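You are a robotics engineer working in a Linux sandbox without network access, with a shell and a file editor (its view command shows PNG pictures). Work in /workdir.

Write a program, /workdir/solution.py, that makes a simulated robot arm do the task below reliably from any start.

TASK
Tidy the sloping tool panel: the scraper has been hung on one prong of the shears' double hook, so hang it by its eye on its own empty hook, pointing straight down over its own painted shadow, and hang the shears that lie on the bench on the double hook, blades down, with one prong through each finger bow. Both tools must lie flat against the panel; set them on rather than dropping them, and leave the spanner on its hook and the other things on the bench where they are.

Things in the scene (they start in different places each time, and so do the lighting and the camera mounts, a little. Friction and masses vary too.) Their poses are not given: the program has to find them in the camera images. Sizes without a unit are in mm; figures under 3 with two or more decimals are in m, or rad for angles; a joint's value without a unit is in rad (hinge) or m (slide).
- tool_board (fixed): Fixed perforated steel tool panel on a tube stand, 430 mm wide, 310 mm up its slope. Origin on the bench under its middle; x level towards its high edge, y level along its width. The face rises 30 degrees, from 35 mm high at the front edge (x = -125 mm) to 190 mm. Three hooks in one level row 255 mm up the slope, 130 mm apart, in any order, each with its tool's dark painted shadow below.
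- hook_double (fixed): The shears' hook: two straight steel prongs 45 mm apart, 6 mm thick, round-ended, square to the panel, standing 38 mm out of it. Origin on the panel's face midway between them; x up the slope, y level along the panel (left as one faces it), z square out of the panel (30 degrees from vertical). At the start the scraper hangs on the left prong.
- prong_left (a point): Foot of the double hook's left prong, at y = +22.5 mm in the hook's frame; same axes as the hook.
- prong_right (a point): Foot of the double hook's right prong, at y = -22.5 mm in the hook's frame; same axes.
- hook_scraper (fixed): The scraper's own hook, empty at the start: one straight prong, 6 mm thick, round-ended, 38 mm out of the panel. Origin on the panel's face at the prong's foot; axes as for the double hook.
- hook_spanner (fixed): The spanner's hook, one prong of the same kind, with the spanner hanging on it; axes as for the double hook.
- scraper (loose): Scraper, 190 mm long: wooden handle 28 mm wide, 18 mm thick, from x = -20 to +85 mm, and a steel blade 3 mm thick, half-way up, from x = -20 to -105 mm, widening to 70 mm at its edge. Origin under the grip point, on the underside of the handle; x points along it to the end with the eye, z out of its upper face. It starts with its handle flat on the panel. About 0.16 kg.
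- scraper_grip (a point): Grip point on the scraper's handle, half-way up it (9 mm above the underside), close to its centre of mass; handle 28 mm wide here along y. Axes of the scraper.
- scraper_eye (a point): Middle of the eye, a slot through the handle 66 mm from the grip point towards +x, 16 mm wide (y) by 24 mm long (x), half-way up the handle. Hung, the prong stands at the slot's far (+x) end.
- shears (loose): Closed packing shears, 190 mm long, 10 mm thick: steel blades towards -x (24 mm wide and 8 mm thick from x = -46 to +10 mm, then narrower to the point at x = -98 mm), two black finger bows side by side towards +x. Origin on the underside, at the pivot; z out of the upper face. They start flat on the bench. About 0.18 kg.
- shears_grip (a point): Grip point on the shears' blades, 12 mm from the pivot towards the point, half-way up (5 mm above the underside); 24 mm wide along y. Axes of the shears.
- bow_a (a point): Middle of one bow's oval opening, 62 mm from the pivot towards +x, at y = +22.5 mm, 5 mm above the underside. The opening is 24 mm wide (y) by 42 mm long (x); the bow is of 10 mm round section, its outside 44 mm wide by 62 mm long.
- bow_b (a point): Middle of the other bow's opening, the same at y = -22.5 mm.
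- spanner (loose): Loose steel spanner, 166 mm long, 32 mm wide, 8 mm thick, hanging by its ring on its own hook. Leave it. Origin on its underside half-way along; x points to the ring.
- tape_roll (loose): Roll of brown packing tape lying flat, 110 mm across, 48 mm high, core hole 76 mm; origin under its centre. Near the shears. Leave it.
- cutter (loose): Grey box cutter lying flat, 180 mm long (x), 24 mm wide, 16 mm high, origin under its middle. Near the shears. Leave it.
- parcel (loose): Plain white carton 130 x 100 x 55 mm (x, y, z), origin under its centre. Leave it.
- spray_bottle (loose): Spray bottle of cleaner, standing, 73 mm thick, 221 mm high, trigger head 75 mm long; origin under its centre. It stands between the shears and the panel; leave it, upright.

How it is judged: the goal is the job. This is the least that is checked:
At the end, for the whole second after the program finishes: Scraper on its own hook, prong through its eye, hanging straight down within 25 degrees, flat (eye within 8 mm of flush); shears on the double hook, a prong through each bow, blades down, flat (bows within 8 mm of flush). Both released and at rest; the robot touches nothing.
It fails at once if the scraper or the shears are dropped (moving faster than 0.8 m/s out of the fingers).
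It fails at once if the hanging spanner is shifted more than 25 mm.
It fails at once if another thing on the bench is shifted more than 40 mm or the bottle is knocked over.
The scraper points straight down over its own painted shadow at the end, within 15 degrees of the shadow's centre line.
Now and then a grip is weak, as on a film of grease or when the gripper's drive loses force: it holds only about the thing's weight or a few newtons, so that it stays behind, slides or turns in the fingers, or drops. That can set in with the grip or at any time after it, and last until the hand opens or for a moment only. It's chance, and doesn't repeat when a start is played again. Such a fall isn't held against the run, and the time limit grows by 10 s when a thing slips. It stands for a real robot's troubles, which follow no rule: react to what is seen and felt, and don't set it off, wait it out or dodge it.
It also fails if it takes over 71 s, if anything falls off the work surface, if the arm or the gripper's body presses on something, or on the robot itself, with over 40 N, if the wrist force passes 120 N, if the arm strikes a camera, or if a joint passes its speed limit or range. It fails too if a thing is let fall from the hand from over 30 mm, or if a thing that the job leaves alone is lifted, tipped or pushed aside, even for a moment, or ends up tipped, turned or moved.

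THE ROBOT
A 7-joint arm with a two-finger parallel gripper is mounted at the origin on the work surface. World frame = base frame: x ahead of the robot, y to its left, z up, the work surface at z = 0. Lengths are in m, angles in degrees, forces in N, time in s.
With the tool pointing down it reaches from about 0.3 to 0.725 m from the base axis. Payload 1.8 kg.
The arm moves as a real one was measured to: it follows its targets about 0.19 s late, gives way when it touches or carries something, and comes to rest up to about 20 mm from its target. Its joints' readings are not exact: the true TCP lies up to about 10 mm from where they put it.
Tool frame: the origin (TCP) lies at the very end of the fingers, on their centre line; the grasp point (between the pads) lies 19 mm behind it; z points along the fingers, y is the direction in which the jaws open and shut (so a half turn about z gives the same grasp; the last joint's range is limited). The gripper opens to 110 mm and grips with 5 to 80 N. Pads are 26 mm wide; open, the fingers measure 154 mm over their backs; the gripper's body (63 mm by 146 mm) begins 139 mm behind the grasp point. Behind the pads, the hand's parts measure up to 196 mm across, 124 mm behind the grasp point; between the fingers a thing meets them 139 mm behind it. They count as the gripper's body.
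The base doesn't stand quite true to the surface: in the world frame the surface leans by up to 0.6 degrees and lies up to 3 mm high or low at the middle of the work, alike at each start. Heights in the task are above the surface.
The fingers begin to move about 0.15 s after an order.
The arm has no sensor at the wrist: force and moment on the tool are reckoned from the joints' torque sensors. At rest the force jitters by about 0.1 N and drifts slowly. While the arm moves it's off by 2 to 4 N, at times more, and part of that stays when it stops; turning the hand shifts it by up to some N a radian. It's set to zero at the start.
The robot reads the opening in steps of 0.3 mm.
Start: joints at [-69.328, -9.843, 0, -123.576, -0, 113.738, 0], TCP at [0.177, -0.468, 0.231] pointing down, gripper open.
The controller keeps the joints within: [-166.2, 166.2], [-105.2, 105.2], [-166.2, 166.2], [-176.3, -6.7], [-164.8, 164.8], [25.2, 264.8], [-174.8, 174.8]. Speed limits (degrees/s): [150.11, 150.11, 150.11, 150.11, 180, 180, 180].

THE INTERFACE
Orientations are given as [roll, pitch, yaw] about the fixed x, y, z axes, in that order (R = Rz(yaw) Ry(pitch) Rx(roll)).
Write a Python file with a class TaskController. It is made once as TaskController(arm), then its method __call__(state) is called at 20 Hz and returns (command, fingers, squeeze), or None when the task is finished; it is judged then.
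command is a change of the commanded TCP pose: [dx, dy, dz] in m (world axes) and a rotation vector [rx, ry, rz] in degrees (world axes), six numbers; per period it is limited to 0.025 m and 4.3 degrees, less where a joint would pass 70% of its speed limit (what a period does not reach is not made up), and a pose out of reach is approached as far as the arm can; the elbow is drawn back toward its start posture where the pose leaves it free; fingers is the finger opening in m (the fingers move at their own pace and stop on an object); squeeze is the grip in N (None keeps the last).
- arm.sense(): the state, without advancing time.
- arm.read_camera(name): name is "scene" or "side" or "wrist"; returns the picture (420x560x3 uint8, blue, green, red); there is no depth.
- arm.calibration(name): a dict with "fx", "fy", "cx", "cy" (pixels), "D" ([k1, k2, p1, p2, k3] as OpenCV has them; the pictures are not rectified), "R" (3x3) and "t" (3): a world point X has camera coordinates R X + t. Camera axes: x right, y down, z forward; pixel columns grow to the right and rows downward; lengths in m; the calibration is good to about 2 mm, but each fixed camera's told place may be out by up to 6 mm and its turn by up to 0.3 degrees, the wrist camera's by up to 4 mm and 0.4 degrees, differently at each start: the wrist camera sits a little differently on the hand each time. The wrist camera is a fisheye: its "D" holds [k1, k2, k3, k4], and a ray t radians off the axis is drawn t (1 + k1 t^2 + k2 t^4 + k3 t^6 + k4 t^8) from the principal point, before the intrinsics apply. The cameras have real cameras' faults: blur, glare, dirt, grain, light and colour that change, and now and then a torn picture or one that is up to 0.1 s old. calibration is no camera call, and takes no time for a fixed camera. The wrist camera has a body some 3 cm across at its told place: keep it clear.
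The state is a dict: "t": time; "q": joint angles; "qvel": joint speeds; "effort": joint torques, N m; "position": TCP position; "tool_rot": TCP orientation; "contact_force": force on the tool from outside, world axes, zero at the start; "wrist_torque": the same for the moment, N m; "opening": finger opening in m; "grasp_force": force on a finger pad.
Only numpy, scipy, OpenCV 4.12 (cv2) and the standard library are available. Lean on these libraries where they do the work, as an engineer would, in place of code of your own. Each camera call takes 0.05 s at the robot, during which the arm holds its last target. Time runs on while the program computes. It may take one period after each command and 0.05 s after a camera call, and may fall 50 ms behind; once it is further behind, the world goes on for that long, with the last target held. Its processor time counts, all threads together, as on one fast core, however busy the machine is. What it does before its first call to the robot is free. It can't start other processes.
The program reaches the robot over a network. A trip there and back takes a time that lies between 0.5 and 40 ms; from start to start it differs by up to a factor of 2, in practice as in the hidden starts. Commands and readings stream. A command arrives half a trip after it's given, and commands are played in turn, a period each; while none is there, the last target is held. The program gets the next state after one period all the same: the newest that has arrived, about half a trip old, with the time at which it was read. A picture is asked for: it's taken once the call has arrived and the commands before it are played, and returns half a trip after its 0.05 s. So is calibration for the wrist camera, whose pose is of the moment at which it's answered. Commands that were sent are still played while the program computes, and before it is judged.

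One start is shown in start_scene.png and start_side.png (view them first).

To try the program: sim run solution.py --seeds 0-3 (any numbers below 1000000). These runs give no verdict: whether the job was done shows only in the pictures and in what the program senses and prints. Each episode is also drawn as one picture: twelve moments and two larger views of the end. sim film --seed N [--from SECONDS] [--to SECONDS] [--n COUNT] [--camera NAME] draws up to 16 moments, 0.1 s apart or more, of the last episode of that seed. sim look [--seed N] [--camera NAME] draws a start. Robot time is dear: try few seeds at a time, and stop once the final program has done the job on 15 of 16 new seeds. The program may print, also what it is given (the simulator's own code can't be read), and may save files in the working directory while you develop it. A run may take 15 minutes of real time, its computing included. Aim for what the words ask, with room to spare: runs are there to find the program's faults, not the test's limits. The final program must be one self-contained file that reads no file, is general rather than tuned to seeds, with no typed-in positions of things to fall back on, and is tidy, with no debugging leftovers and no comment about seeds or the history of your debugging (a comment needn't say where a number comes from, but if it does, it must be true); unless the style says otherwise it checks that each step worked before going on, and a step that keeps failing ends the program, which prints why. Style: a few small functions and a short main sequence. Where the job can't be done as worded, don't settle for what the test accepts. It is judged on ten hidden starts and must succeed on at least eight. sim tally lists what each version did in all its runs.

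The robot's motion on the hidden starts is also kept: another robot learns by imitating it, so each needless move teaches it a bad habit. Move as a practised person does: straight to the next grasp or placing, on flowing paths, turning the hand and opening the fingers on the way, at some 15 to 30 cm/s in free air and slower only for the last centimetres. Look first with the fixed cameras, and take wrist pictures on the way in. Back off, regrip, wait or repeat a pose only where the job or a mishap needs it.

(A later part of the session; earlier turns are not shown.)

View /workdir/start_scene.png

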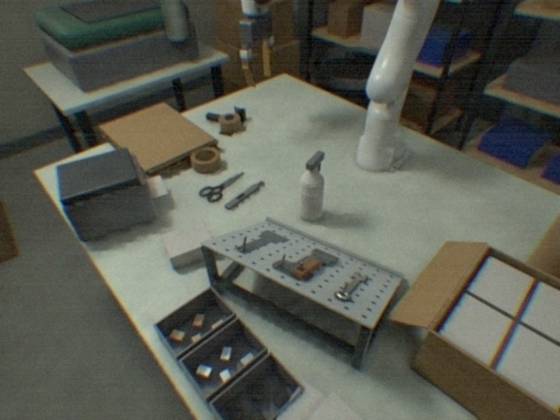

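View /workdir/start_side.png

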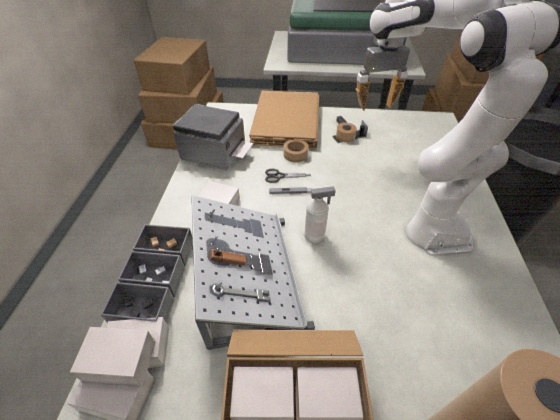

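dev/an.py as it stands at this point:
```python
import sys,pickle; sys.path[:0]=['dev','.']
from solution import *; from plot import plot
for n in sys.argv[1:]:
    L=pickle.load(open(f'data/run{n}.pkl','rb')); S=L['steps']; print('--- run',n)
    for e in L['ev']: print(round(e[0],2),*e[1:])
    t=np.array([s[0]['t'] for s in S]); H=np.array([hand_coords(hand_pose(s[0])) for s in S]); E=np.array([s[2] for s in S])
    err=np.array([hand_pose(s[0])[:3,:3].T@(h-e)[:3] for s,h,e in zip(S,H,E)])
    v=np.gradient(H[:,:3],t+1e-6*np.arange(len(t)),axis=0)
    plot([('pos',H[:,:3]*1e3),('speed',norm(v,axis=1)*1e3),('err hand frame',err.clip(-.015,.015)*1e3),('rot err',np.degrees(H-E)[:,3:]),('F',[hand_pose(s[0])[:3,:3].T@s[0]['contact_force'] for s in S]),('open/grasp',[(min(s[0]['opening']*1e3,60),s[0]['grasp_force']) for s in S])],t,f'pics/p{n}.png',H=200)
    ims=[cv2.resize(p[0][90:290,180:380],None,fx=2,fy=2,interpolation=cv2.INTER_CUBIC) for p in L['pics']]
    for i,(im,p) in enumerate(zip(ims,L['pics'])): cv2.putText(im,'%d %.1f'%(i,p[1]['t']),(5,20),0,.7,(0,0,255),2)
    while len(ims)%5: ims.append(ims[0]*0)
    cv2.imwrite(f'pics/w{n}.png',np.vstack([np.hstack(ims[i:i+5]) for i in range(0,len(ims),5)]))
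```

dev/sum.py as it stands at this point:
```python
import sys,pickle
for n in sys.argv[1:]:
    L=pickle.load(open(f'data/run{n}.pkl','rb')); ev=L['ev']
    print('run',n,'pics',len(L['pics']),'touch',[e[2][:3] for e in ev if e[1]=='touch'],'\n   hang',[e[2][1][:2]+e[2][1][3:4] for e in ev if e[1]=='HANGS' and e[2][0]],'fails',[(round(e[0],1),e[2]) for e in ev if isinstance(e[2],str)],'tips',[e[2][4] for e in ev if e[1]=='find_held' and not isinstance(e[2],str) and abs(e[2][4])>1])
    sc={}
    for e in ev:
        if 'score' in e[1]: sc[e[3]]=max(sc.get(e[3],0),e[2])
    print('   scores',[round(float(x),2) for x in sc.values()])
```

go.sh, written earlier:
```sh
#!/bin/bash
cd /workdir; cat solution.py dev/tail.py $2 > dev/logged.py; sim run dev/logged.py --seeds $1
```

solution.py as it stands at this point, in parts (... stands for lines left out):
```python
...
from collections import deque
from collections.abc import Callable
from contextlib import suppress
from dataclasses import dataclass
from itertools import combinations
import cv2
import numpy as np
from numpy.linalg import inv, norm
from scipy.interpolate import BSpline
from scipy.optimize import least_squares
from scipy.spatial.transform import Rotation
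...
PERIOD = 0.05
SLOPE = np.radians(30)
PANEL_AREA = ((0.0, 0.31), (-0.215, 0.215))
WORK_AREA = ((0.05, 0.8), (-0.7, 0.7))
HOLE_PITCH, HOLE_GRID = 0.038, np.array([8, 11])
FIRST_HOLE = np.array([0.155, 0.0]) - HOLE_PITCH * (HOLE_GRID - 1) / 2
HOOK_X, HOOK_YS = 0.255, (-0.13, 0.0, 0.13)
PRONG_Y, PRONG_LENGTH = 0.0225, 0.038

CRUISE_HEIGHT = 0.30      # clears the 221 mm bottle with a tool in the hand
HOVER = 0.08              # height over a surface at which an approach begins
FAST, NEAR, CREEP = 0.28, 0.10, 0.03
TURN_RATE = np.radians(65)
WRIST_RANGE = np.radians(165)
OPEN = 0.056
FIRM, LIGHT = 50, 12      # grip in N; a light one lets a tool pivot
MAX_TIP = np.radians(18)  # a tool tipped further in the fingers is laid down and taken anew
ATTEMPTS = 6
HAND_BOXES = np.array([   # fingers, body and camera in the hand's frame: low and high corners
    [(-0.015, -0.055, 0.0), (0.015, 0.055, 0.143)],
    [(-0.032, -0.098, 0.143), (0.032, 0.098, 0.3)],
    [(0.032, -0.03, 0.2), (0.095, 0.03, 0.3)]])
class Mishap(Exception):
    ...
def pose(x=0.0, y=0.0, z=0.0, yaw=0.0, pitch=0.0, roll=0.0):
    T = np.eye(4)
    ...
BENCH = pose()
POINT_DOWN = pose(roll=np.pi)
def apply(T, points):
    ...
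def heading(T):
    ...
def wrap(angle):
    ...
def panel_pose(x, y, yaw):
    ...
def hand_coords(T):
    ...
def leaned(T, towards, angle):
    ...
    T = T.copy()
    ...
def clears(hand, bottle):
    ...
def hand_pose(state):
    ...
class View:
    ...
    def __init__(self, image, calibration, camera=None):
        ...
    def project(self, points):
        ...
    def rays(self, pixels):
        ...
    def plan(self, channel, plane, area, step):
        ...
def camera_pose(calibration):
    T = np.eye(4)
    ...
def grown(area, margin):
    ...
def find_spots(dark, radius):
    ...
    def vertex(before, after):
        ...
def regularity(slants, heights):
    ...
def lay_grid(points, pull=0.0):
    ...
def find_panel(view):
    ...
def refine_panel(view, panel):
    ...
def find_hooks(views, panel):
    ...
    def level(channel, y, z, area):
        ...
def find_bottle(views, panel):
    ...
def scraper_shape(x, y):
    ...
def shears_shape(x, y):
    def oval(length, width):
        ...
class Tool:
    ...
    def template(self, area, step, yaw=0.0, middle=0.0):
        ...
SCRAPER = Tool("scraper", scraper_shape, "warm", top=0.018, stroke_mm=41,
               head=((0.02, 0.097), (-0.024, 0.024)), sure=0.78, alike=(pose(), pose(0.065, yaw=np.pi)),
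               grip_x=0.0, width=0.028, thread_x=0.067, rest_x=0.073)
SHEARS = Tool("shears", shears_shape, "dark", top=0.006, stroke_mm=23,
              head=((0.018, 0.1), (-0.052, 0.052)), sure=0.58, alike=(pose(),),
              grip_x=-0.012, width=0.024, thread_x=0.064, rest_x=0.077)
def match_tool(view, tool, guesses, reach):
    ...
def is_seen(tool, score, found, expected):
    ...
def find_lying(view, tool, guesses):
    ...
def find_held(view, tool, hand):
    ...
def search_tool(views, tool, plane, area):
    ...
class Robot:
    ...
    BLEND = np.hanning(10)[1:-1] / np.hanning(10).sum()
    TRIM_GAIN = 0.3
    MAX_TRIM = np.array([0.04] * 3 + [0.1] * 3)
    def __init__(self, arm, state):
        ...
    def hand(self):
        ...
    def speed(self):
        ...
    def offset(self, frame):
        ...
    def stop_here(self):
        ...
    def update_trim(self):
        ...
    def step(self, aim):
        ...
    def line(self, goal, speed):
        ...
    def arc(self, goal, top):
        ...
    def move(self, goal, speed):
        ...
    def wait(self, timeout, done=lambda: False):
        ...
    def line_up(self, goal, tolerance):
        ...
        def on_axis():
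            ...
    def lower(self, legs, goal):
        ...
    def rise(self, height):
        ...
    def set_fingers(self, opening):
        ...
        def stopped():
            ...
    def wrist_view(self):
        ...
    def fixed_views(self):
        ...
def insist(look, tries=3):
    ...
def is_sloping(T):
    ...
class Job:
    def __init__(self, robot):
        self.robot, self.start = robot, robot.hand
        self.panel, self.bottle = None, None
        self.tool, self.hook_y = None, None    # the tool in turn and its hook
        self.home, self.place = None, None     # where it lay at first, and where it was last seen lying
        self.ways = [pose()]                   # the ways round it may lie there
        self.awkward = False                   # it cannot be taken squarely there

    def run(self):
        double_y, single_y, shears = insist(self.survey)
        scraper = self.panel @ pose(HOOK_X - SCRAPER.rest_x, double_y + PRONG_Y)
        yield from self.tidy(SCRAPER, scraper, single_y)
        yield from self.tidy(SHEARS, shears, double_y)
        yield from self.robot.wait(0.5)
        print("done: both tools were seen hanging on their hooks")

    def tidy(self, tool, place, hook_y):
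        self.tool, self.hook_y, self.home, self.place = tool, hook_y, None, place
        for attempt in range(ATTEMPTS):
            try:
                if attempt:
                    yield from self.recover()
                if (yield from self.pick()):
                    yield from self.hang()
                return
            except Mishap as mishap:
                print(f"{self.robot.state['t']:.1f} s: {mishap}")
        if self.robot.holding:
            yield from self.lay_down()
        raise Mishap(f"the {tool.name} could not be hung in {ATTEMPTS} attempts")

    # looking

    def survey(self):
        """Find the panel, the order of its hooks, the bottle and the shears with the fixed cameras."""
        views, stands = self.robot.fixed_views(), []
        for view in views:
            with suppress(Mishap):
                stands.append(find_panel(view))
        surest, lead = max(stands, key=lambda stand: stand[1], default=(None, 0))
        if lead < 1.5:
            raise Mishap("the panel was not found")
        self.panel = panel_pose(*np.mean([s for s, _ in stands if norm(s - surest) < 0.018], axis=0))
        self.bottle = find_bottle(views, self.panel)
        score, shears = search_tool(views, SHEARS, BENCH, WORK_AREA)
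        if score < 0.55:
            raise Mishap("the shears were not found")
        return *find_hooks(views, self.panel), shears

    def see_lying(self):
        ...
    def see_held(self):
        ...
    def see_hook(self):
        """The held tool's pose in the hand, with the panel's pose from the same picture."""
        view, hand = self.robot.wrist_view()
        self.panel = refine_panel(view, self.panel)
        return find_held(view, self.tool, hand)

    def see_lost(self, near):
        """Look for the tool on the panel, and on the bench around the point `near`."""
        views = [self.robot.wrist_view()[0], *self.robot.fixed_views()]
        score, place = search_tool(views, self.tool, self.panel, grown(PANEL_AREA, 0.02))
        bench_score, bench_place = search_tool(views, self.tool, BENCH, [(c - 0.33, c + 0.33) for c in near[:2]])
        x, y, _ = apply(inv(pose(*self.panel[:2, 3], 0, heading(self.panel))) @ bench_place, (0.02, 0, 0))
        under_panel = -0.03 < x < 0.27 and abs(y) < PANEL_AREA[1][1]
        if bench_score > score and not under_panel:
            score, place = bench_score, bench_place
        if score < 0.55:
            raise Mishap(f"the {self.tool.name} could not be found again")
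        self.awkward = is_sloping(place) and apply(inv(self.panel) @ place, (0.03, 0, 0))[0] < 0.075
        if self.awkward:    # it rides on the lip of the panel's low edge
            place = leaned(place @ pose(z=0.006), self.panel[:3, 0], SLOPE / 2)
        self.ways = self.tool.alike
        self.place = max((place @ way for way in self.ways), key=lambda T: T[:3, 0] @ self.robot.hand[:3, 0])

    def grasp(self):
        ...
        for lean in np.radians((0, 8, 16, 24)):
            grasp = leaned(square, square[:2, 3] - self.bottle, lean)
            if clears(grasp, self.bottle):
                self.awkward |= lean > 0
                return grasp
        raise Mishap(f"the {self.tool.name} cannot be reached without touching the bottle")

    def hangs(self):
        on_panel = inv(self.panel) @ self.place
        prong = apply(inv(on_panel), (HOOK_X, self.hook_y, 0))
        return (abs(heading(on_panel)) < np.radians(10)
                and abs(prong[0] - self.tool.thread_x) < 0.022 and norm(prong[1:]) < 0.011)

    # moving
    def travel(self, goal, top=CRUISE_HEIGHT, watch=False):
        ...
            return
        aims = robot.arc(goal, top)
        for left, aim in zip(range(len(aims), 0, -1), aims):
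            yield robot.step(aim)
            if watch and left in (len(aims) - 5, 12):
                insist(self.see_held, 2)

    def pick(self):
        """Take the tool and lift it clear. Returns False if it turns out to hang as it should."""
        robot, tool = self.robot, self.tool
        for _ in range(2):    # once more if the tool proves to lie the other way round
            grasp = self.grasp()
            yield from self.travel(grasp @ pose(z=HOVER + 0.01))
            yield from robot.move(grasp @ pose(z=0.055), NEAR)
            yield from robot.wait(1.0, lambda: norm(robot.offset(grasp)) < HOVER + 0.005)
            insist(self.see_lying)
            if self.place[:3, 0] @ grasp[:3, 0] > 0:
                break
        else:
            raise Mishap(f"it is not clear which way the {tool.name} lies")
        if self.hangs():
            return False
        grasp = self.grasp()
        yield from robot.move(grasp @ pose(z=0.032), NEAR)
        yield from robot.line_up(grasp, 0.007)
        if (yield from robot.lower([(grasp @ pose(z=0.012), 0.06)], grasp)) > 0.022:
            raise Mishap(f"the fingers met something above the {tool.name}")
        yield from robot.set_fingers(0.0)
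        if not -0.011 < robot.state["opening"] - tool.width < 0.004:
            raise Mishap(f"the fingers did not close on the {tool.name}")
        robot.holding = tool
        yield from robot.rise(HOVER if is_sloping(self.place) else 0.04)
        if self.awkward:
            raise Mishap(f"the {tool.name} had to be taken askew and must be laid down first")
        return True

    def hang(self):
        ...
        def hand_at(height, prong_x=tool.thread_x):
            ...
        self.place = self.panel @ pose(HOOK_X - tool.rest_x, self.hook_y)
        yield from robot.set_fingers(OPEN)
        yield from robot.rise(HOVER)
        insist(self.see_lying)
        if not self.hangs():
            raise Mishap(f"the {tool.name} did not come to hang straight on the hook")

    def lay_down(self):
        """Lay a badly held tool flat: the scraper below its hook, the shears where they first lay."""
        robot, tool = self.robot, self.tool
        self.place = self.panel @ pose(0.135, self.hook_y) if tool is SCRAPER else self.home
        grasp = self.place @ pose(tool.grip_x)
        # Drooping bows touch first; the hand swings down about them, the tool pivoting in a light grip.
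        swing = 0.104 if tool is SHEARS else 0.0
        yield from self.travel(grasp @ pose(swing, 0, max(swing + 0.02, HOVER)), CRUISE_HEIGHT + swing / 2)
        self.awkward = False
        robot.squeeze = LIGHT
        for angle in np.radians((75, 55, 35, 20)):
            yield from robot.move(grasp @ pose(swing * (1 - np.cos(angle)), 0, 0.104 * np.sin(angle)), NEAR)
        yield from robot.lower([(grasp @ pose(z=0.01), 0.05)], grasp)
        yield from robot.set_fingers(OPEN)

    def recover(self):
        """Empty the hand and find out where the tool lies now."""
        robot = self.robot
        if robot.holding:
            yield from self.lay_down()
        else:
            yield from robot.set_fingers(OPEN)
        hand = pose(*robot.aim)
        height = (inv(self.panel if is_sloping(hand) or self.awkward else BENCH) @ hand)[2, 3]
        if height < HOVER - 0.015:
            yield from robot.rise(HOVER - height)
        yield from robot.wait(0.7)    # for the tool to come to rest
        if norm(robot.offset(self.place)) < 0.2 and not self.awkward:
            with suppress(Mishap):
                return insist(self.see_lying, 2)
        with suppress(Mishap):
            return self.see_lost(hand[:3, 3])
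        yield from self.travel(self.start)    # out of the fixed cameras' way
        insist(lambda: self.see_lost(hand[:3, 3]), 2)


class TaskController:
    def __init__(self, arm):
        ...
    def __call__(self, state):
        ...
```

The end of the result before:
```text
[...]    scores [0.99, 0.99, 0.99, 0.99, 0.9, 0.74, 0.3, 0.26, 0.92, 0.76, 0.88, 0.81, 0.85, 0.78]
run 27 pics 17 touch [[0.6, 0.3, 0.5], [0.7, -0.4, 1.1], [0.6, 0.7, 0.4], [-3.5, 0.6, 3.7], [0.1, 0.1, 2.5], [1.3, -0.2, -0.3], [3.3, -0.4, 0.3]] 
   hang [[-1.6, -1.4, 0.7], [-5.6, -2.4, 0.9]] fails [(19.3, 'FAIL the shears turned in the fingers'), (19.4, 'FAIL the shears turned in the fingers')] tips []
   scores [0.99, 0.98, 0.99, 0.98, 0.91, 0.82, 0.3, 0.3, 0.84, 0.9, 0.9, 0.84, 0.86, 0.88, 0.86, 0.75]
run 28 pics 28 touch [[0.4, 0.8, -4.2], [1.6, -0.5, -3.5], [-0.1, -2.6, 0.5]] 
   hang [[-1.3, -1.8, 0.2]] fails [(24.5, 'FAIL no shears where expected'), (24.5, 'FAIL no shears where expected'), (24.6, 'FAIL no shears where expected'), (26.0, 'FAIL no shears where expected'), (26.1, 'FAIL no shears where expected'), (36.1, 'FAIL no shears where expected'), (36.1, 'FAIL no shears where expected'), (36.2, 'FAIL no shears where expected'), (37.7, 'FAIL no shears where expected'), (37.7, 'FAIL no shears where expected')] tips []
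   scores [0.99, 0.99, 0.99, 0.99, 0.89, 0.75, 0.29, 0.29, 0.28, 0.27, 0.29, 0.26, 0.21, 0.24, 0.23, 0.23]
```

```bash
cd /workdir; python3 dev/an.py 28 | grep -e search; sim film --seed 23 --from 20.8 --to 25 --n 8 --camera scene; python3 - <<'E'
import pickle,cv2,numpy as np
L=pickle.load(open('data/run28.pkl','rb')); f=L['fixed']; 
ims=[f[0][0],f[1][0],f[-2][0],f[-1][0],L['pics'][6][0],L['pics'][7][0]]
cv2.imwrite('pics/z.png',cv2.resize(np.vstack([np.hstack(ims[0::2]),np.hstack(ims[1::2])]),None,fx=1.2,fy=1.2))
E
```

View /workdir/pics/z.png

```text
0.1 search_tool (0.85, [448.6, -228.7, 0.0, 48.0, 0.0, 0.0]) -1
22.65 search_tool (0.56, [573.4, 405.8, 128.9, 17.2, -30.7, 0.1]) 6
22.65 search_tool (0.49, [518.2, 232.3, 0.0, -36.0, 0.0, 0.0]) 6
26.21 search_tool (0.54, [571.4, 403.1, 127.4, 17.1, -30.5, 0.4]) 12
26.21 search_tool (0.44, [432.7, 230.3, 0.0, 60.0, 0.0, 0.0]) 12
30.16 search_tool (0.53, [571.4, 403.1, 127.4, 17.1, -30.5, 0.4]) 13
30.16 search_tool (0.49, [519.1, 234.2, 0.0, -36.0, 0.0, 0.0]) 13
30.41 search_tool (0.53, [571.4, 403.1, 127.4, 17.1, -30.5, 0.4]) 14
30.41 search_tool (0.49, [519.1, 234.2, 0.0, -36.0, 0.0, 0.0]) 14
31.52 search_tool (0.55, [571.4, 403.1, 127.4, 17.1, -30.5, 0.4]) 15
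31.52 search_tool (0.47, [321.0, -592.8, 0.0, 144.0, 0.0, 0.0]) 15
31.82 search_tool (0.55, [571.4, 403.1, 127.4, 17.1, -30.5, 0.4]) 16
31.82 search_tool (0.48, [377.8, -465.1, 0.0, -36.0, 0.0, 0.0]) 16
37.88 search_tool (0.54, [571.3, 403.1, 127.6, 17.1, -30.4, 0.4]) 22
37.88 search_tool (0.46, [431.0, 227.4, 0.0, 60.0, 0.0, 0.0]) 22
41.81 search_tool (0.53, [571.3, 403.1, 127.6, 17.1, -30.4, 0.4]) 23
41.81 search_tool (0.5, [521.4, 231.3, 0.0, -36.0, 0.0, 0.0]) 23
42.08 search_tool (0.53, [571.3, 403.1, 127.6, 17.1, -30.4, 0.4]) 24
42.08 search_tool (0.5, [517.4, 235.3, 0.0, -36.0, 0.0, 0.0]) 24
43.23 search_tool (0.55, [574.6, 404.1, 129.6, 17.1, -30.4, 0.4]) 25
43.23 search_tool (0.48, [377.8, -465.1, 0.0, -36.0, 0.0, 0.0]) 25
43.49 search_tool (0.55, [571.3, 403.1, 127.6, 17.1, -30.4, 0.4]) 26
43.49 search_tool (0.48, [321.0, -592.8, 0.0, 144.0, 0.0, 0.0]) 26
43.76 search_tool (0.55, [571.3, 403.1, 127.6, 17.1, -30.4, 0.4]) 27
43.76 search_tool (0.48, [377.8, -465.1, 0.0, -36.0, 0.0, 0.0]) 27
picture: /workdir/pics/part_5_23.png
```

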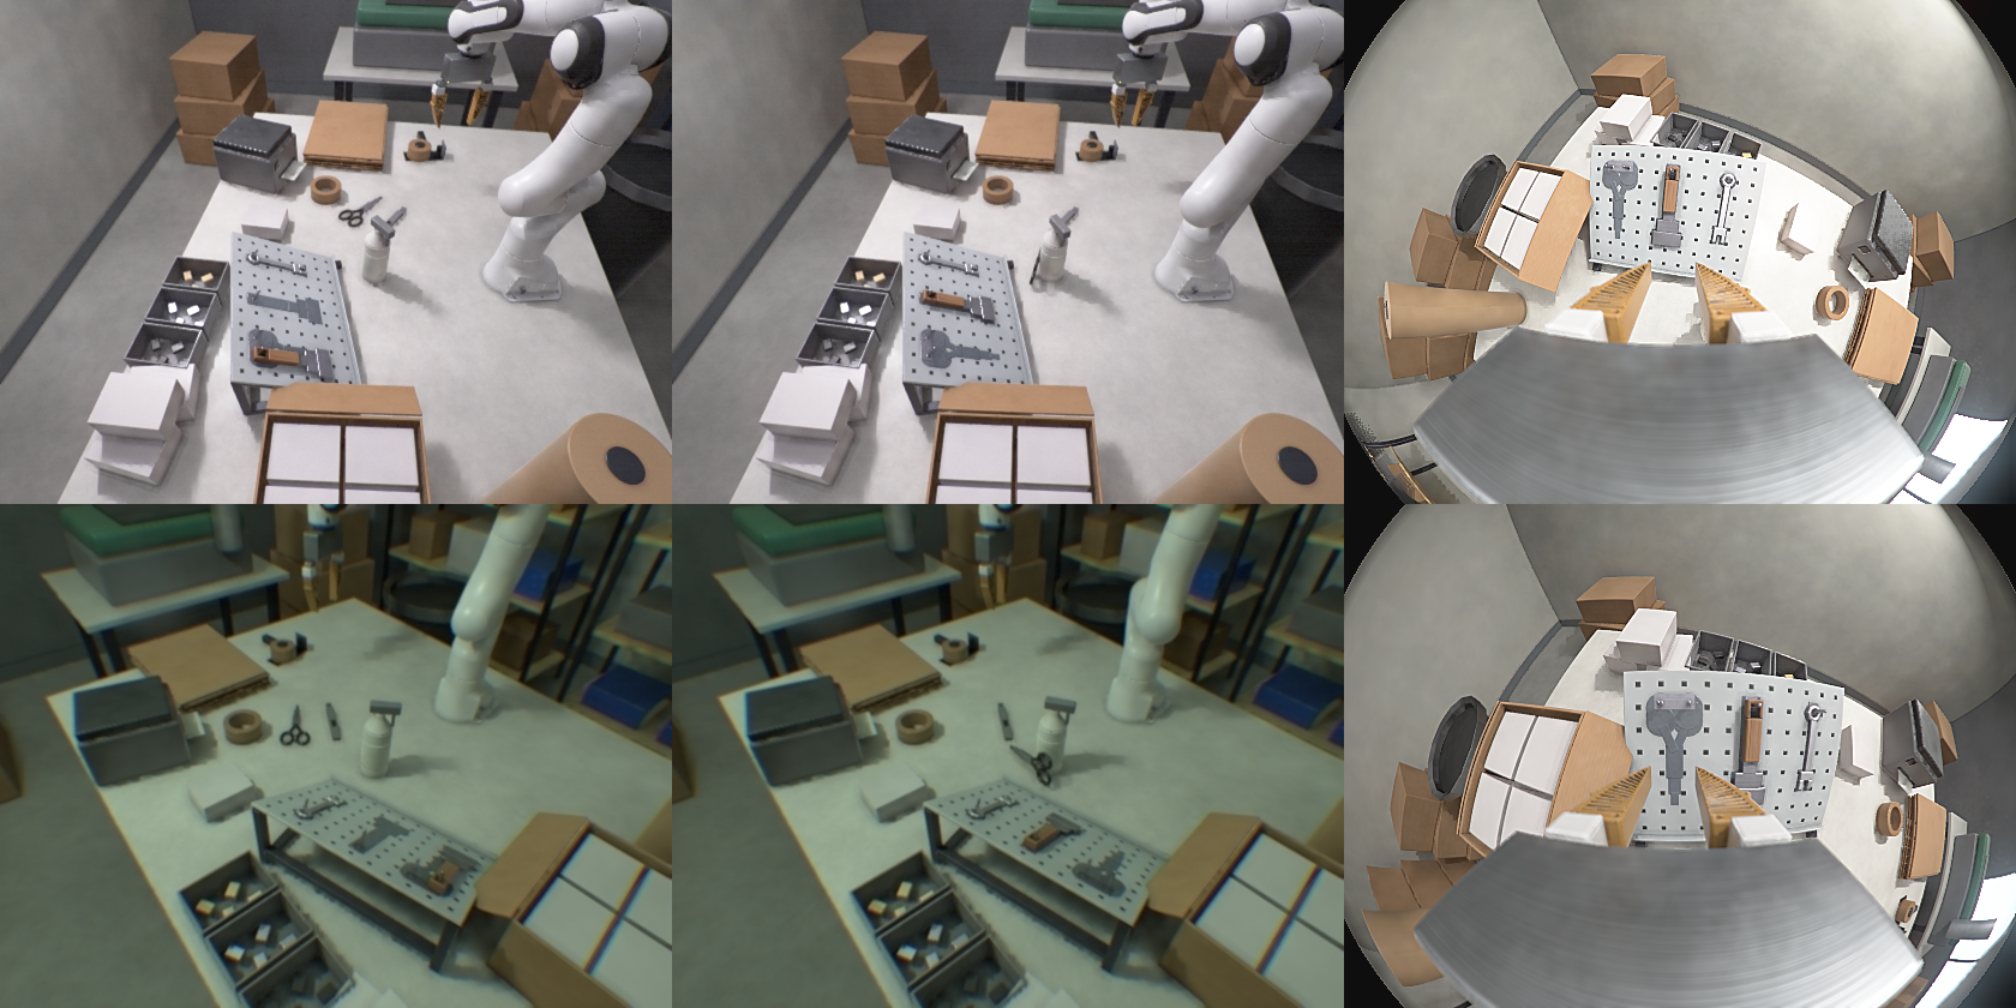

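```bash
cd /workdir; python3 - <<'E'
s=open('solution.py').read()
a='''        if score < 0.55:
            raise Mishap(f"the {self.tool.name} could'''
assert a in s; s=s.replace(a,a.replace("0.55","0.59")); open('solution.py','w').write(s)
E
cat > dev/tamC.py <<'E'
_S={}
def tamper(c,st,r):
    h=c.robot.holding
    if h is SHEARS and 'off' not in _S and (st['position'][2]>.05):
        _S['op']=_S.get('op',.0227)+.00006
        print(round(st['t'],2),round(_S['op']*1e3,2),round(st['grasp_force'],1),end='; ')
        if st['grasp_force']<2.2: _S['off']=1; return r
        return r[0],_S['op'],r[2]
    return r
E
dev/go.sh 21-22 dev/tamC.py | grep -v drawn; python3 dev/sum.py 29 30
```

```text
seed 21: ran (44.88 s, 0.4 s of it while the program computed)
  peaks (forces smoothed over 0.04 s; joint_speed as a share of its limit): {'wrist_N': 12.53, 'joint_speed': 0.43}
  printed:
    7.7 s: the scraper slipped from the fingers
    24.1 22.76 50.0; 24.15 22.82 50.0; 24.2 22.88 50.0; 24.25 22.94 50.0; 24.3 23.0 15.3; 24.35 23.06 7.2; 24.4 23.12 5.5; 24.45 23.18 4.7; 24.5 23.24 4.3; 24.55 23.3 4.0; 24.6 23.36 3.7; 24.65 23.42 3.5; 24.7 23.48 3.2; 24.75 23.54 3.0; 24.8 23.6 2.7; 24.85 23.66 2.5; 24.9 23.72 2.3; 24.95 23.78 2.0; 25.2 s: the shears slipped from the fingers
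    done: both tools were seen hanging on their hooks
    log 30
seed 22: ran (35.3 s, 0.23 s of it while the program computed)
  peaks (forces smoothed over 0.04 s; joint_speed as a share of its limit): {'wrist_N': 12.49, 'joint_speed': 0.69}
  printed:
    18.7 s: the shears slipped from the fingers
    23.64 22.76 50.0; 23.69 22.82 50.0; 23.74 22.88 50.0; 23.79 22.94 50.0; 23.84 23.0 15.3; 23.89 23.06 7.3; 23.94 23.12 5.5; 23.99 23.18 4.7; 24.04 23.24 4.3; 24.09 23.3 4.0; 24.14 23.36 3.7; 24.19 23.42 3.5; 24.24 23.48 3.2; 24.29 23.54 3.0; 24.34 23.6 2.8; 24.39 23.66 2.5; 24.44 23.72 2.3; 24.49 23.78 2.0; done: both tools were seen hanging on their hooks
    log 29
2 run
run 29 pics 14 touch [[0.3, 0.4, -0.0], [1.9, -1.1, 1.4], [1.3, 0.5, 0.4], [0.3, 0.3, -0.3], [8.2, 0.7, -0.5]] 
   hang [[-1.5, -3.6, 0.1], [-5.5, 0.7, 0.1]] fails [] tips [13.0, 13.0, 13.0, 13.0, 13.0]
   scores [0.99, 0.99, 0.99, 0.99, 0.84, 0.89, 0.87, 0.74, 0.92, 0.71, 0.84, 0.83, 0.83, 0.7]
run 30 pics 15 touch [[0.3, 0.8, -2.1], [0.7, 0.8, -2.4], [0.4, 0.1, -1.6], [1.6, 0.4, -0.2], [-1.4, 2.2, 0.3], [0.5, 0.2, -1.5]] 
   hang [[-1.5, -0.0, 0.4], [-5.6, 1.1, 0.3]] fails [] tips []
   scores [0.99, 0.99, 0.99, 0.99, 0.99, 0.99, 0.87, 0.77, 0.94, 0.8, 0.9, 0.84, 0.82, 0.73]
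```

```bash
cd /workdir; python3 - <<'E'
s=open('solution.py').read()
def rep(a,b):
    global s
    assert s.count(a)==1,(a,s.count(a)); s=s.replace(a,b)
a=s.index("    def tidy(self"); b=s.index("    # looking")
s=s[:a]+'''    def tidy(self, tool, place, hook_y):
        self.tool, self.hook_y, self.home, self.place = tool, hook_y, None, place
        for attempt in range(ATTEMPTS):
            try:
                if attempt:
                    yield from self.free_hand()
                    yield from self.find_again()
                yield from self.approach()
                if not self.hangs():
                    yield from self.pick()
                    yield from self.thread()
                    yield from self.let_go()
                return
            except Mishap as mishap:
                print(f"{self.robot.state['t']:.1f} s: {mishap}")
        yield from self.free_hand()
        raise Mishap(f"the {tool.name} could not be hung in {ATTEMPTS} attempts")

'''+s[b:]
a=s.index("    def pick(self"); b=s.index("    def lay_down")
s=s[:a]+'''    def approach(self):
        """Come in over the tool and see exactly where it lies."""
        robot = self.robot
        for _ in range(2):    # once more if it proves to lie the other way round
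            grasp = self.grasp()
            yield from self.travel(grasp @ pose(z=HOVER + 0.01))
            yield from robot.move(grasp @ pose(z=0.055), NEAR)
            yield from robot.wait(1.0, lambda: norm(robot.offset(grasp)) < HOVER + 0.005)
            insist(self.see_lying)
            if self.place[:3, 0] @ grasp[:3, 0] > 0:
                return
        raise Mishap(f"it is not clear which way the {self.tool.name} lies")

    def pick(self):
        """Set the fingertips down on either side of the tool, grip it and lift it clear."""
        robot, tool, grasp = self.robot, self.tool, self.grasp()
        yield from robot.move(grasp @ pose(z=0.032), NEAR)
        yield from robot.line_up(grasp, 0.007)
        if (yield from robot.lower([(grasp @ pose(z=0.012), SLOW)], grasp)) > 0.022:
            raise Mishap(f"the fingers met something above the {tool.name}")
        yield from robot.set_fingers(0.0)
        if not -0.011 < robot.state["opening"] - tool.width < 0.004:
            raise Mishap(f"the fingers did not close on the {tool.name}")
        robot.holding, self.held = tool, pose(-tool.grip_x)
        yield from robot.rise(HOVER if is_sloping(self.place) else 0.04)
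        if self.awkward:
            raise Mishap(f"the {tool.name} had to be taken askew and must be laid down first")

    def sight(self):
        """Bring the held tool's opening right over the ends of the prongs."""
        robot = self.robot
        yield from robot.move(self.over_hook(PRONG_LENGTH + 0.02), SLOW)
        yield from robot.wait(0.5, lambda: robot.speed < 0.08)
        insist(self.see_hook)
        for _ in range(3):
            goal = self.over_hook(PRONG_LENGTH + 0.011)
            yield from robot.move(goal, SLOW)
            yield from robot.line_up(goal, 0.003)
            insist(self.see_hook)
            if norm(robot.offset(self.over_hook(PRONG_LENGTH + 0.011))[:2]) < 0.004:
                return
        raise Mishap(f"the {self.tool.name} could not be lined up with the hook")

    def thread(self):
        """Carry the tool to its hook and slide it down the prongs until it lies on the panel."""
        robot, tool = self.robot, self.tool
        yield from self.travel(self.over_hook(HOVER), watch=True)
        for _ in range(2):
            yield from self.sight()
            settle = tool.rest_x - tool.thread_x
            path = self.over_hook(PRONG_LENGTH + 0.005), self.over_hook(0.02), self.over_hook(0.005, settle)
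            height = yield from robot.lower([(leg, SLOW) for leg in path], self.over_hook(0, settle))
            if height < 0.009:
                return
            print(f"{robot.state['t']:.1f} s: the {tool.name} caught on the hook")
            yield from robot.rise(max(0.015, PRONG_LENGTH + 0.02 - height))
        raise Mishap(f"the {tool.name} would not go over the hook")

    def let_go(self):
        """Open, draw back and check that the tool hangs."""
        self.place = self.panel @ pose(HOOK_X - self.tool.rest_x, self.hook_y)
        yield from self.robot.set_fingers(OPEN)
        yield from self.robot.rise(HOVER)
        insist(self.see_lying)
        if not self.hangs():
            raise Mishap(f"the {self.tool.name} did not come to hang straight on the hook")

    # after a mishap

'''+s[b:]
rep('''        """The held tool's pose in the hand, with the panel's pose from the same picture."""''','''        """Measure the panel and the held tool in the same picture."""''')
rep("        return find_held(view, self.tool, hand)\n","        self.held = find_held(view, self.tool, hand)\n")
rep('''    def hangs(self):
''','''    def over_hook(self, height, down=0.0):
        """The hand's pose that holds the tool level with the panel, over its hook and `down` the slope."""
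        return self.panel @ pose(HOOK_X - self.tool.thread_x - down, self.hook_y, height) @ inv(self.held)

    def hangs(self):
''')
rep('''cannot be taken squarely there
''','''cannot be taken squarely there
        self.held = None                       # its pose in the hand
''')
rep("FAST, NEAR, CREEP = 0.28, 0.10, 0.03","FAST, NEAR, SLOW, CREEP = 0.28, 0.10, 0.055, 0.03")
rep("[(grasp @ pose(z=0.01), 0.05)]","[(grasp @ pose(z=0.01), SLOW)]")
a=s.index("    def recover(self"); b=s.index("class TaskController")
s=s[:a]+'''    def free_hand(self):
        """Empty the hand, bring it up to the hover height and let the tool come to rest."""
        robot = self.robot
        yield from self.lay_down() if robot.holding else robot.set_fingers(OPEN)
        robot.contact = np.zeros(3)
        hand = pose(*robot.aim)
        height = (inv(self.panel if is_sloping(hand) or self.awkward else BENCH) @ hand)[2, 3]
        if height < HOVER - 0.015:
            yield from robot.rise(HOVER - height)
        yield from robot.wait(0.7)

    def find_again(self):
        """Find out where the tool lies now: where it lay, or else with all three cameras."""
        near = self.robot.hand[:3, 3]
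        if norm(self.robot.offset(self.place)) < 0.2 and not self.awkward:
            with suppress(Mishap):
                return insist(self.see_lying, 2)
        with suppress(Mishap):
            return self.see_lost(near)
        yield from self.travel(self.start)    # out of the fixed cameras' way
        yield from self.robot.wait(1.0, lambda: self.robot.speed < 0.05)
        insist(lambda: self.see_lost(near), 2)


'''+s[b:]
open('solution.py','w').write(s)
E
sed -n '1,110p;300,560p' solution.py; wc -l solution.py; awk 'length>120' solution.py
```

```bash
cd /workdir; python3 - <<'E'
import pickle,numpy as np
for n in (7,9,14,16,24,25,29):
    S=pickle.load(open(f'data/run{n}.pkl','rb'))['steps']; V=np.array([s[0]['qvel'] for s in S]); Q=np.array([s[0]['q'] for s in S]); i,j=np.unravel_index(abs(V).argmax(),V.shape)
    print(n,round(S[i][0]['t'],1),j+1,V[i,j].round(),Q.min(0).round(),Q.max(0).round())
E
```

```text
"""Tidy the tool panel: move the scraper to its own hook, then hang the shears.

The fixed cameras give the rough layout. Near each goal the wrist camera measures the
panel (by its grid of holes) and the tool in one picture, so that the errors of the arm
and of the camera mount cancel. Heights are found by touch.

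Poses are 4x4 matrices, lengths are in m and angles in rad. The panel's frame lies on
its face, in the middle of the low edge: x up the slope, y to the left, z out of it.
"""
from collections import deque
from collections.abc import Callable
from contextlib import suppress
from dataclasses import dataclass
from itertools import combinations

import cv2
import numpy as np
from numpy.linalg import inv, norm
from scipy.interpolate import BSpline
from scipy.optimize import least_squares
from scipy.spatial.transform import Rotation

cv2.setNumThreads(1)

PERIOD = 0.05
SLOPE = np.radians(30)
PANEL_AREA = ((0.0, 0.31), (-0.215, 0.215))
WORK_AREA = ((0.05, 0.8), (-0.7, 0.7))
HOLE_PITCH, HOLE_GRID = 0.038, np.array([8, 11])
FIRST_HOLE = np.array([0.155, 0.0]) - HOLE_PITCH * (HOLE_GRID - 1) / 2
HOOK_X, HOOK_YS = 0.255, (-0.13, 0.0, 0.13)
PRONG_Y, PRONG_LENGTH = 0.0225, 0.038

CRUISE_HEIGHT = 0.30      # clears the 221 mm bottle with a tool in the hand
HOVER = 0.08              # height over a surface at which an approach begins
FAST, NEAR, SLOW, CREEP = 0.28, 0.10, 0.055, 0.03
TURN_RATE = np.radians(65)
WRIST_RANGE = np.radians(165)
OPEN = 0.056
FIRM, LIGHT = 50, 12      # grip in N; a light one lets a tool pivot
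MAX_TIP = np.radians(18)  # a tool tipped further in the fingers is laid down and taken anew
ATTEMPTS = 6
HAND_BOXES = np.array([   # fingers, body and camera in the hand's frame: low and high corners
    [(-0.015, -0.055, 0.0), (0.015, 0.055, 0.143)],
    [(-0.032, -0.098, 0.143), (0.032, 0.098, 0.3)],
    [(0.032, -0.03, 0.2), (0.095, 0.03, 0.3)]])


class Mishap(Exception):
    """A step did not work."""


# ---------------------------------------------------------------- geometry

def pose(x=0.0, y=0.0, z=0.0, yaw=0.0, pitch=0.0, roll=0.0):
    T = np.eye(4)
    T[:3, :3] = Rotation.from_euler("ZYX", (yaw, pitch, roll)).as_matrix()
    T[:3, 3] = x, y, z
    return T


BENCH = pose()
POINT_DOWN = pose(roll=np.pi)


def apply(T, points):
    return np.asarray(points) @ T[:3, :3].T + T[:3, 3]


def heading(T):
    return np.arctan2(T[1, 0], T[0, 0])


def wrap(angle):
    return (angle + np.pi) % (2 * np.pi) - np.pi


def panel_pose(x, y, yaw):
    """The panel's frame for a stand at (x, y) on the bench."""
    return pose(x, y, 0, yaw) @ pose(-0.125, 0, 0.035, pitch=-SLOPE)


def hand_coords(T):
    """A hand pose as six numbers, its yaw counted the way the last joint can turn."""
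    yaw, pitch, roll = Rotation.from_matrix(T[:3, :3]).as_euler("ZYX")
    bearing = np.arctan2(T[1, 3], T[0, 3])
    yaw = bearing + np.clip(wrap(yaw - bearing), -WRIST_RANGE, WRIST_RANGE)
    return np.r_[T[:3, 3], yaw, pitch, roll]


def leaned(T, towards, angle):
    """The pose with its z axis tilted by `angle` towards a level direction."""
    axis = np.array([-towards[1], towards[0], 0]) / norm(towards[:2])
    T = T.copy()
    T[:3, :3] = Rotation.from_rotvec(axis * angle).as_matrix() @ T[:3, :3]
    return T


def clears(hand, bottle):
    """Whether the hand keeps off the bottle standing at (x, y)."""
    axis = apply(inv(hand), [(*bottle, z) for z in np.linspace(0, 0.195, 14)])[:, None]
    return norm(axis - np.clip(axis, HAND_BOXES[:, 0], HAND_BOXES[:, 1]), axis=2).min() > 0.048


def hand_pose(state):
    """The hand's frame: at the TCP, z pointing back up the fingers, x towards the camera."""
    return pose(*state["position"], *np.radians(state["tool_rot"])[::-1]) @ POINT_DOWN


# ---------------------------------------------------------------- pictures
        return cv2.GaussianBlur(fine, (0, 0), 3 * max(0.0018 / step, 0.7))[1::3, 1::3].copy()


SCRAPER = Tool("scraper", scraper_shape, "warm", top=0.018, stroke_mm=41,
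               head=((0.02, 0.097), (-0.024, 0.024)), sure=0.78, alike=(pose(), pose(0.065, yaw=np.pi)),
               grip_x=0.0, width=0.028, thread_x=0.067, rest_x=0.073)
SHEARS = Tool("shears", shears_shape, "dark", top=0.006, stroke_mm=23,
              head=((0.018, 0.1), (-0.052, 0.052)), sure=0.58, alike=(pose(),),
              grip_x=-0.012, width=0.024, thread_x=0.064, rest_x=0.077)


def match_tool(view, tool, guesses, reach):
    """The best fit of the tool's head within `reach` of any guessed pose: (score, pose)."""
    step, fits = 0.001, []
    template = tool.template(tool.head, step)
    for guess in guesses:
        plan = view.plan(tool.channel, guess @ pose(z=tool.top), grown(tool.head, reach), step)
        plan = cv2.morphologyEx(cv2.GaussianBlur(plan, (0, 0), 1.8), cv2.MORPH_TOPHAT,
                                np.ones((tool.stroke_mm, tool.stroke_mm)))
        _, score, _, corner = cv2.minMaxLoc(cv2.matchTemplate(plan, template, cv2.TM_CCOEFF_NORMED))
        fits.append((score, corner, plan, guess))
    _, corner, plan, guess = max(fits, key=lambda fit: fit[0])
    warp = np.float32([[1, 0, corner[0]], [0, 1, corner[1]]])
    criteria = cv2.TERM_CRITERIA_COUNT | cv2.TERM_CRITERIA_EPS, 15, 1e-4
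    try:
        score, warp = cv2.findTransformECC(template, plan, warp, cv2.MOTION_EUCLIDEAN, criteria, None, 1)
    except cv2.error:
        return 0.0, guess
    origin = np.array(tool.head)[:, 0]
    return score, guess @ pose(*(origin - reach + step * warp[:, 2]), 0, heading(warp)) @ pose(*-origin)


def is_seen(tool, score, found, expected):
    """Whether a fit can be trusted. A smear on the lens weakens it, so less will do at the expected place."""
    miss = norm(apply(found, (tool.thread_x, 0, 0)) - apply(expected, (tool.thread_x, 0, 0)))
    return score > tool.sure - (0.18 if miss < 0.01 else 0.0)


def find_lying(view, tool, guesses):
    """The pose of a tool that lies near one of `guesses`, in the same plane."""
    middle = pose(tool.thread_x)
    turns = [middle @ pose(yaw=yaw) @ inv(middle) for yaw in np.radians((-14, 0, 14))]
    fit = max(((*match_tool(view, tool, [guess @ turn for turn in turns], 0.04), guess) for guess in guesses),
              key=lambda fit: fit[0])
    if not is_seen(tool, *fit):
        raise Mishap(f"no {tool.name} where expected")
    return fit[1]


def find_held(view, tool, hand):
    """The tool's pose in the hand's frame; it may have slid or tipped between the pads."""
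    flat, *tipped = [hand @ pose(pitch=pitch) @ pose(-tool.grip_x) for pitch in np.radians((0, -24, -13, 13, 24, 36))]
    score, found = match_tool(view, tool, [flat], 0.02)
    tipped_score, tipped_found = match_tool(view, tool, tipped, 0.02)
    if tipped_score > score + 0.04:
        score, found = tipped_score, tipped_found
    held = inv(hand) @ found
    if not is_seen(tool, score, found, flat) or abs(held[2, 0]) > np.sin(MAX_TIP):
        raise Mishap(f"the {tool.name} turned in the fingers")
    return held


def search_tool(views, tool, plane, area):
    """The likeliest (score, pose) of a tool anywhere on a plane, by the two views that agree best."""
    step, half, middle = 0.004, 0.064, 0.044
    plans = [v.plan(tool.channel, plane @ pose(z=tool.top), grown(area, half), step) for v in views]
    plans = [cv2.morphologyEx(plan, cv2.MORPH_TOPHAT, np.ones((13, 13))) for plan in plans]
    ripple = np.float32(np.indices(plans[0].shape).sum(0) % 2 * 0.025)    # makes blank areas score low
    best = (-1, None)
    for yaw in np.radians(np.arange(0, 360, 12)):
        template = tool.template(((-half, half),) * 2, step, yaw, middle)
        scores = [cv2.matchTemplate(plan + ripple, template, cv2.TM_CCOEFF_NORMED) for plan in plans]
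        scores = [cv2.dilate(score, np.ones((9, 9))) for score in scores]    # cameras disagree by up to 3 cm
        agreed = np.max([a + b for a, b in combinations(scores, 2)], axis=0) / 2
        _, score, _, cell = cv2.minMaxLoc(cv2.GaussianBlur(agreed, (0, 0), 1.5))
        if score > best[0]:
            best = score, plane @ pose(*(np.array(area)[:, 0] + step * np.array(cell)), 0, yaw) @ pose(-middle)
    return best


# ---------------------------------------------------------------- the arm

class Robot:
    """Smooth motion that makes up for the arm's friction. Moves are generators of commands.

    A move drives `aim`. The arm is sent along a running mean of it, so that one move flows into
    the next, plus a `trim` that follows how far the arm falls short of its usual response.
    """

    BLEND = np.hanning(10)[1:-1] / np.hanning(10).sum()
    TRIM_GAIN = 0.3
    MAX_TRIM = np.array([0.04] * 3 + [0.1] * 3)

    def __init__(self, arm, state):
        self.arm, self.state = arm, state
        self.lens = arm.calibration("wrist")
        self.mount = inv(self.hand) @ camera_pose(self.lens)
        self.sent, self.trim = self.hand, np.zeros(6)
        self.contact = np.zeros(3)    # normal of a surface about to be touched: not trimmed along
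        self.fingers, self.squeeze, self.holding = OPEN, FIRM, None
        self.track = deque([state], 2)
        self.stop_here()

    @property
    def hand(self):
        return hand_pose(self.state)

    @property
    def speed(self):
        before = self.track[0]
        return norm(self.state["position"] - before["position"]) / max(self.state["t"] - before["t"], PERIOD)

    def offset(self, frame):
        return (inv(frame) @ self.hand)[:3, 3]

    def stop_here(self):
        self.aim = hand_coords(self.hand)
        self.aims = deque([self.aim] * len(self.BLEND), len(self.BLEND))
        self.targets = deque([self.aim + self.trim] * 3, 3)
        self.expected = deque([self.aim + self.trim] * 2, 2)

    def update_trim(self):
        periods = max(1, round((self.state["t"] - self.track[-1]["t"]) / PERIOD))
        self.track.append(self.state)
        for held in reversed(range(periods)):    # a second-order fit to the arm's recorded response
            self.expected.append(1.535 * self.expected[1] - 0.651 * self.expected[0] + 0.116 * self.targets[0])
            if held:
                self.targets.append(self.targets[-1])
        change = self.expected[1] - hand_coords(self.hand) - self.trim
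        change[:3] -= self.contact * (self.contact @ change[:3])
        change[3] = wrap(change[3])
        self.trim = np.clip(self.trim + self.TRIM_GAIN * change, -self.MAX_TRIM, self.MAX_TRIM)

    def step(self, aim):
        """One period's command."""
        if self.holding and self.state["opening"] < self.holding.width / 2:
            tool, self.holding = self.holding, None
            raise Mishap(f"the {tool.name} slipped from the fingers")
        self.update_trim()
        self.aim = aim
        self.aims.append(aim)
        self.targets.append(self.BLEND @ np.array(self.aims) + self.trim)
        before, self.sent = self.sent, pose(*self.targets[-1])
        turn = Rotation.from_matrix(self.sent[:3, :3] @ before[:3, :3].T).as_rotvec(degrees=True)
        return np.r_[self.sent[:3, 3] - before[:3, 3], turn], self.fingers, self.squeeze

    def line(self, goal, speed):
        start, end = self.aim, hand_coords(goal)
        time = max(norm((end - start)[:3]) / speed, norm((end - start)[3:]) / TURN_RATE)
        return np.linspace(start, end, int(np.ceil(time / PERIOD)) + 1)[1:]

    def arc(self, goal, top):
        """Aims that lead up to the height `top`, across, and down the goal's z axis."""
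        start, end = self.aim, hand_coords(goal)
        rise = np.r_[start[:2], max(start[2], top)]
        fall = end[:3] + goal[:3, 2] * max(top - end[2], 0) / goal[2, 2]
        bend = (fall - rise) * min(0.2 / (norm(fall - rise) + 1e-6), 0.45)
        knots, corners = [0, 0, 0, 1, 2, 3, 4, 4, 4], [start[:3], rise, rise + bend, fall - bend, fall, end[:3]]
        points = BSpline(knots, corners, 2)(np.linspace(0, 4, 200))
        run = np.r_[0, np.cumsum(norm(np.diff(points, axis=0), axis=1))]
        time = max(run[-1] / FAST, 1.5 * norm((end - start)[3:]) / TURN_RATE)
        share = np.linspace(0, 1, int(time / PERIOD) + 2)[1:]
        path = np.transpose([np.interp(share * run[-1], run, axis) for axis in points.T])
        return np.c_[path, start[3:] + np.outer(share ** 2 * (3 - 2 * share), (end - start)[3:])]

    def move(self, goal, speed):
        for aim in self.line(goal, speed):
            yield self.step(aim)

    def wait(self, timeout, done=lambda: False):
        end = self.state["t"] + timeout
        while not done() and self.state["t"] < end:
            yield self.step(self.aim)

    def line_up(self, goal, tolerance):
        """Wait until the hand has come onto the goal's z axis and stays there."""
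        offsets = deque(maxlen=3)

        def on_axis():
            offsets.append(norm(self.offset(goal)[:2]))
            return len(offsets) == 3 and max(offsets) < tolerance

        yield from self.wait(2.0, on_axis)

    def lower(self, legs, goal):
        """Go along (pose, speed) legs and on past `goal` until something bears the hand.

        Returns the hand's height over the goal at the touch.
        """
        self.contact = goal[:3, 2]
        forces, heights = deque(maxlen=16), deque(maxlen=3)
        for leg, speed in [*legs, (goal @ pose(z=-0.04), CREEP)]:
            for aim in self.line(leg, speed):
                forces.append(self.contact @ self.state["contact_force"])
                heights.append(self.offset(goal)[2])
                push = forces[-1] - np.median(list(forces)[:6])
                if push > 12 or (push > 3.5 and heights[0] - heights[-1] < 0.001):
                    self.stop_here()
                    return heights[-1]
                yield self.step(aim)
        raise Mishap("no surface felt where it should be")

    def rise(self, height):
        """Draw the hand back along the fingers, gently at first."""
        base, self.contact = pose(*self.aim), np.zeros(3)
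        yield from self.move(base @ pose(z=0.014), 0.07)
        yield from self.move(base @ pose(z=height), 0.15)

    def set_fingers(self, opening):
        """Open or close until the fingers have stopped."""
        self.fingers, self.squeeze, self.holding = opening, FIRM, None
        openings = deque(maxlen=3)
        earliest = self.state["t"] + 0.35

        def stopped():
            openings.append(self.state["opening"])
            return self.state["t"] > earliest and np.ptp(openings) < 0.001

        yield from self.wait(1.5, stopped)

    def wrist_view(self):
        """A wrist picture and the hand's pose when it was taken."""
        hand = hand_pose(self.arm.sense())
        image = self.arm.read_camera("wrist")
        self.state = self.arm.sense()
        return View(image, self.lens, hand @ self.mount), hand

    def fixed_views(self):
        return [View(self.arm.read_camera(name), self.arm.calibration(name)) for name in ("side", "scene")]


# ---------------------------------------------------------------- the job

def insist(look, tries=3):
    """Call `look` again if it fails, since a single picture can be spoilt."""
    for _ in range(tries - 1):
        try:
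            return look()
        except Mishap:
            pass
    return look()


def is_sloping(T):
    return T[2, 2] < np.cos(SLOPE / 3)


class Job:
    def __init__(self, robot):
        self.robot, self.start = robot, robot.hand
        self.panel, self.bottle = None, None
        self.tool, self.hook_y = None, None    # the tool in turn and its hook
        self.home, self.place = None, None     # where it lay at first, and where it was last seen lying
        self.ways = [pose()]                   # the ways round it may lie there
        self.awkward = False                   # it cannot be taken squarely there
        self.held = None                       # its pose in the hand

    def run(self):
        double_y, single_y, shears = insist(self.survey)
        scraper = self.panel @ pose(HOOK_X - SCRAPER.rest_x, double_y + PRONG_Y)
        yield from self.tidy(SCRAPER, scraper, single_y)
798 solution.py
```

```text
7 20.2 6 47.0 [ -69.  -41.  -22. -146.   -0.  105. -102.] [  15.   15.   13. -113.   33.  171.    2.]
9 4.2 5 -76.0 [ -69.  -64.  -17. -154.  -41.  102.   -0.] [  37.   18.   45. -117.   18.  171.   54.]
14 22.0 5 -85.0 [ -69.  -63.  -19. -154.  -39.  102.  -61.] [  32.   17.   44. -117.   17.  170.   53.]
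16 22.5 5 -111.0 [ -69.  -63.  -27. -153.  -41.  102.  -98.] [  34.   17.   58. -118.   21.  172.   57.]
24 4.2 5 -77.0 [ -69.  -63.  -21. -154.  -41.  103.   -0.] [  34.   20.   46. -117.   17.  171.   55.]
25 4.0 2 52.0 [ -69.  -67.  -18. -158.  -24.  103.  -52.] [  31.   15.   31. -122.   36.  175.   26.]
29 31.0 1 -103.0 [ -88.  -67.  -18. -158.  -49.  103.  -52.] [  31.   15.  116. -122.   36.  204.   50.]
```

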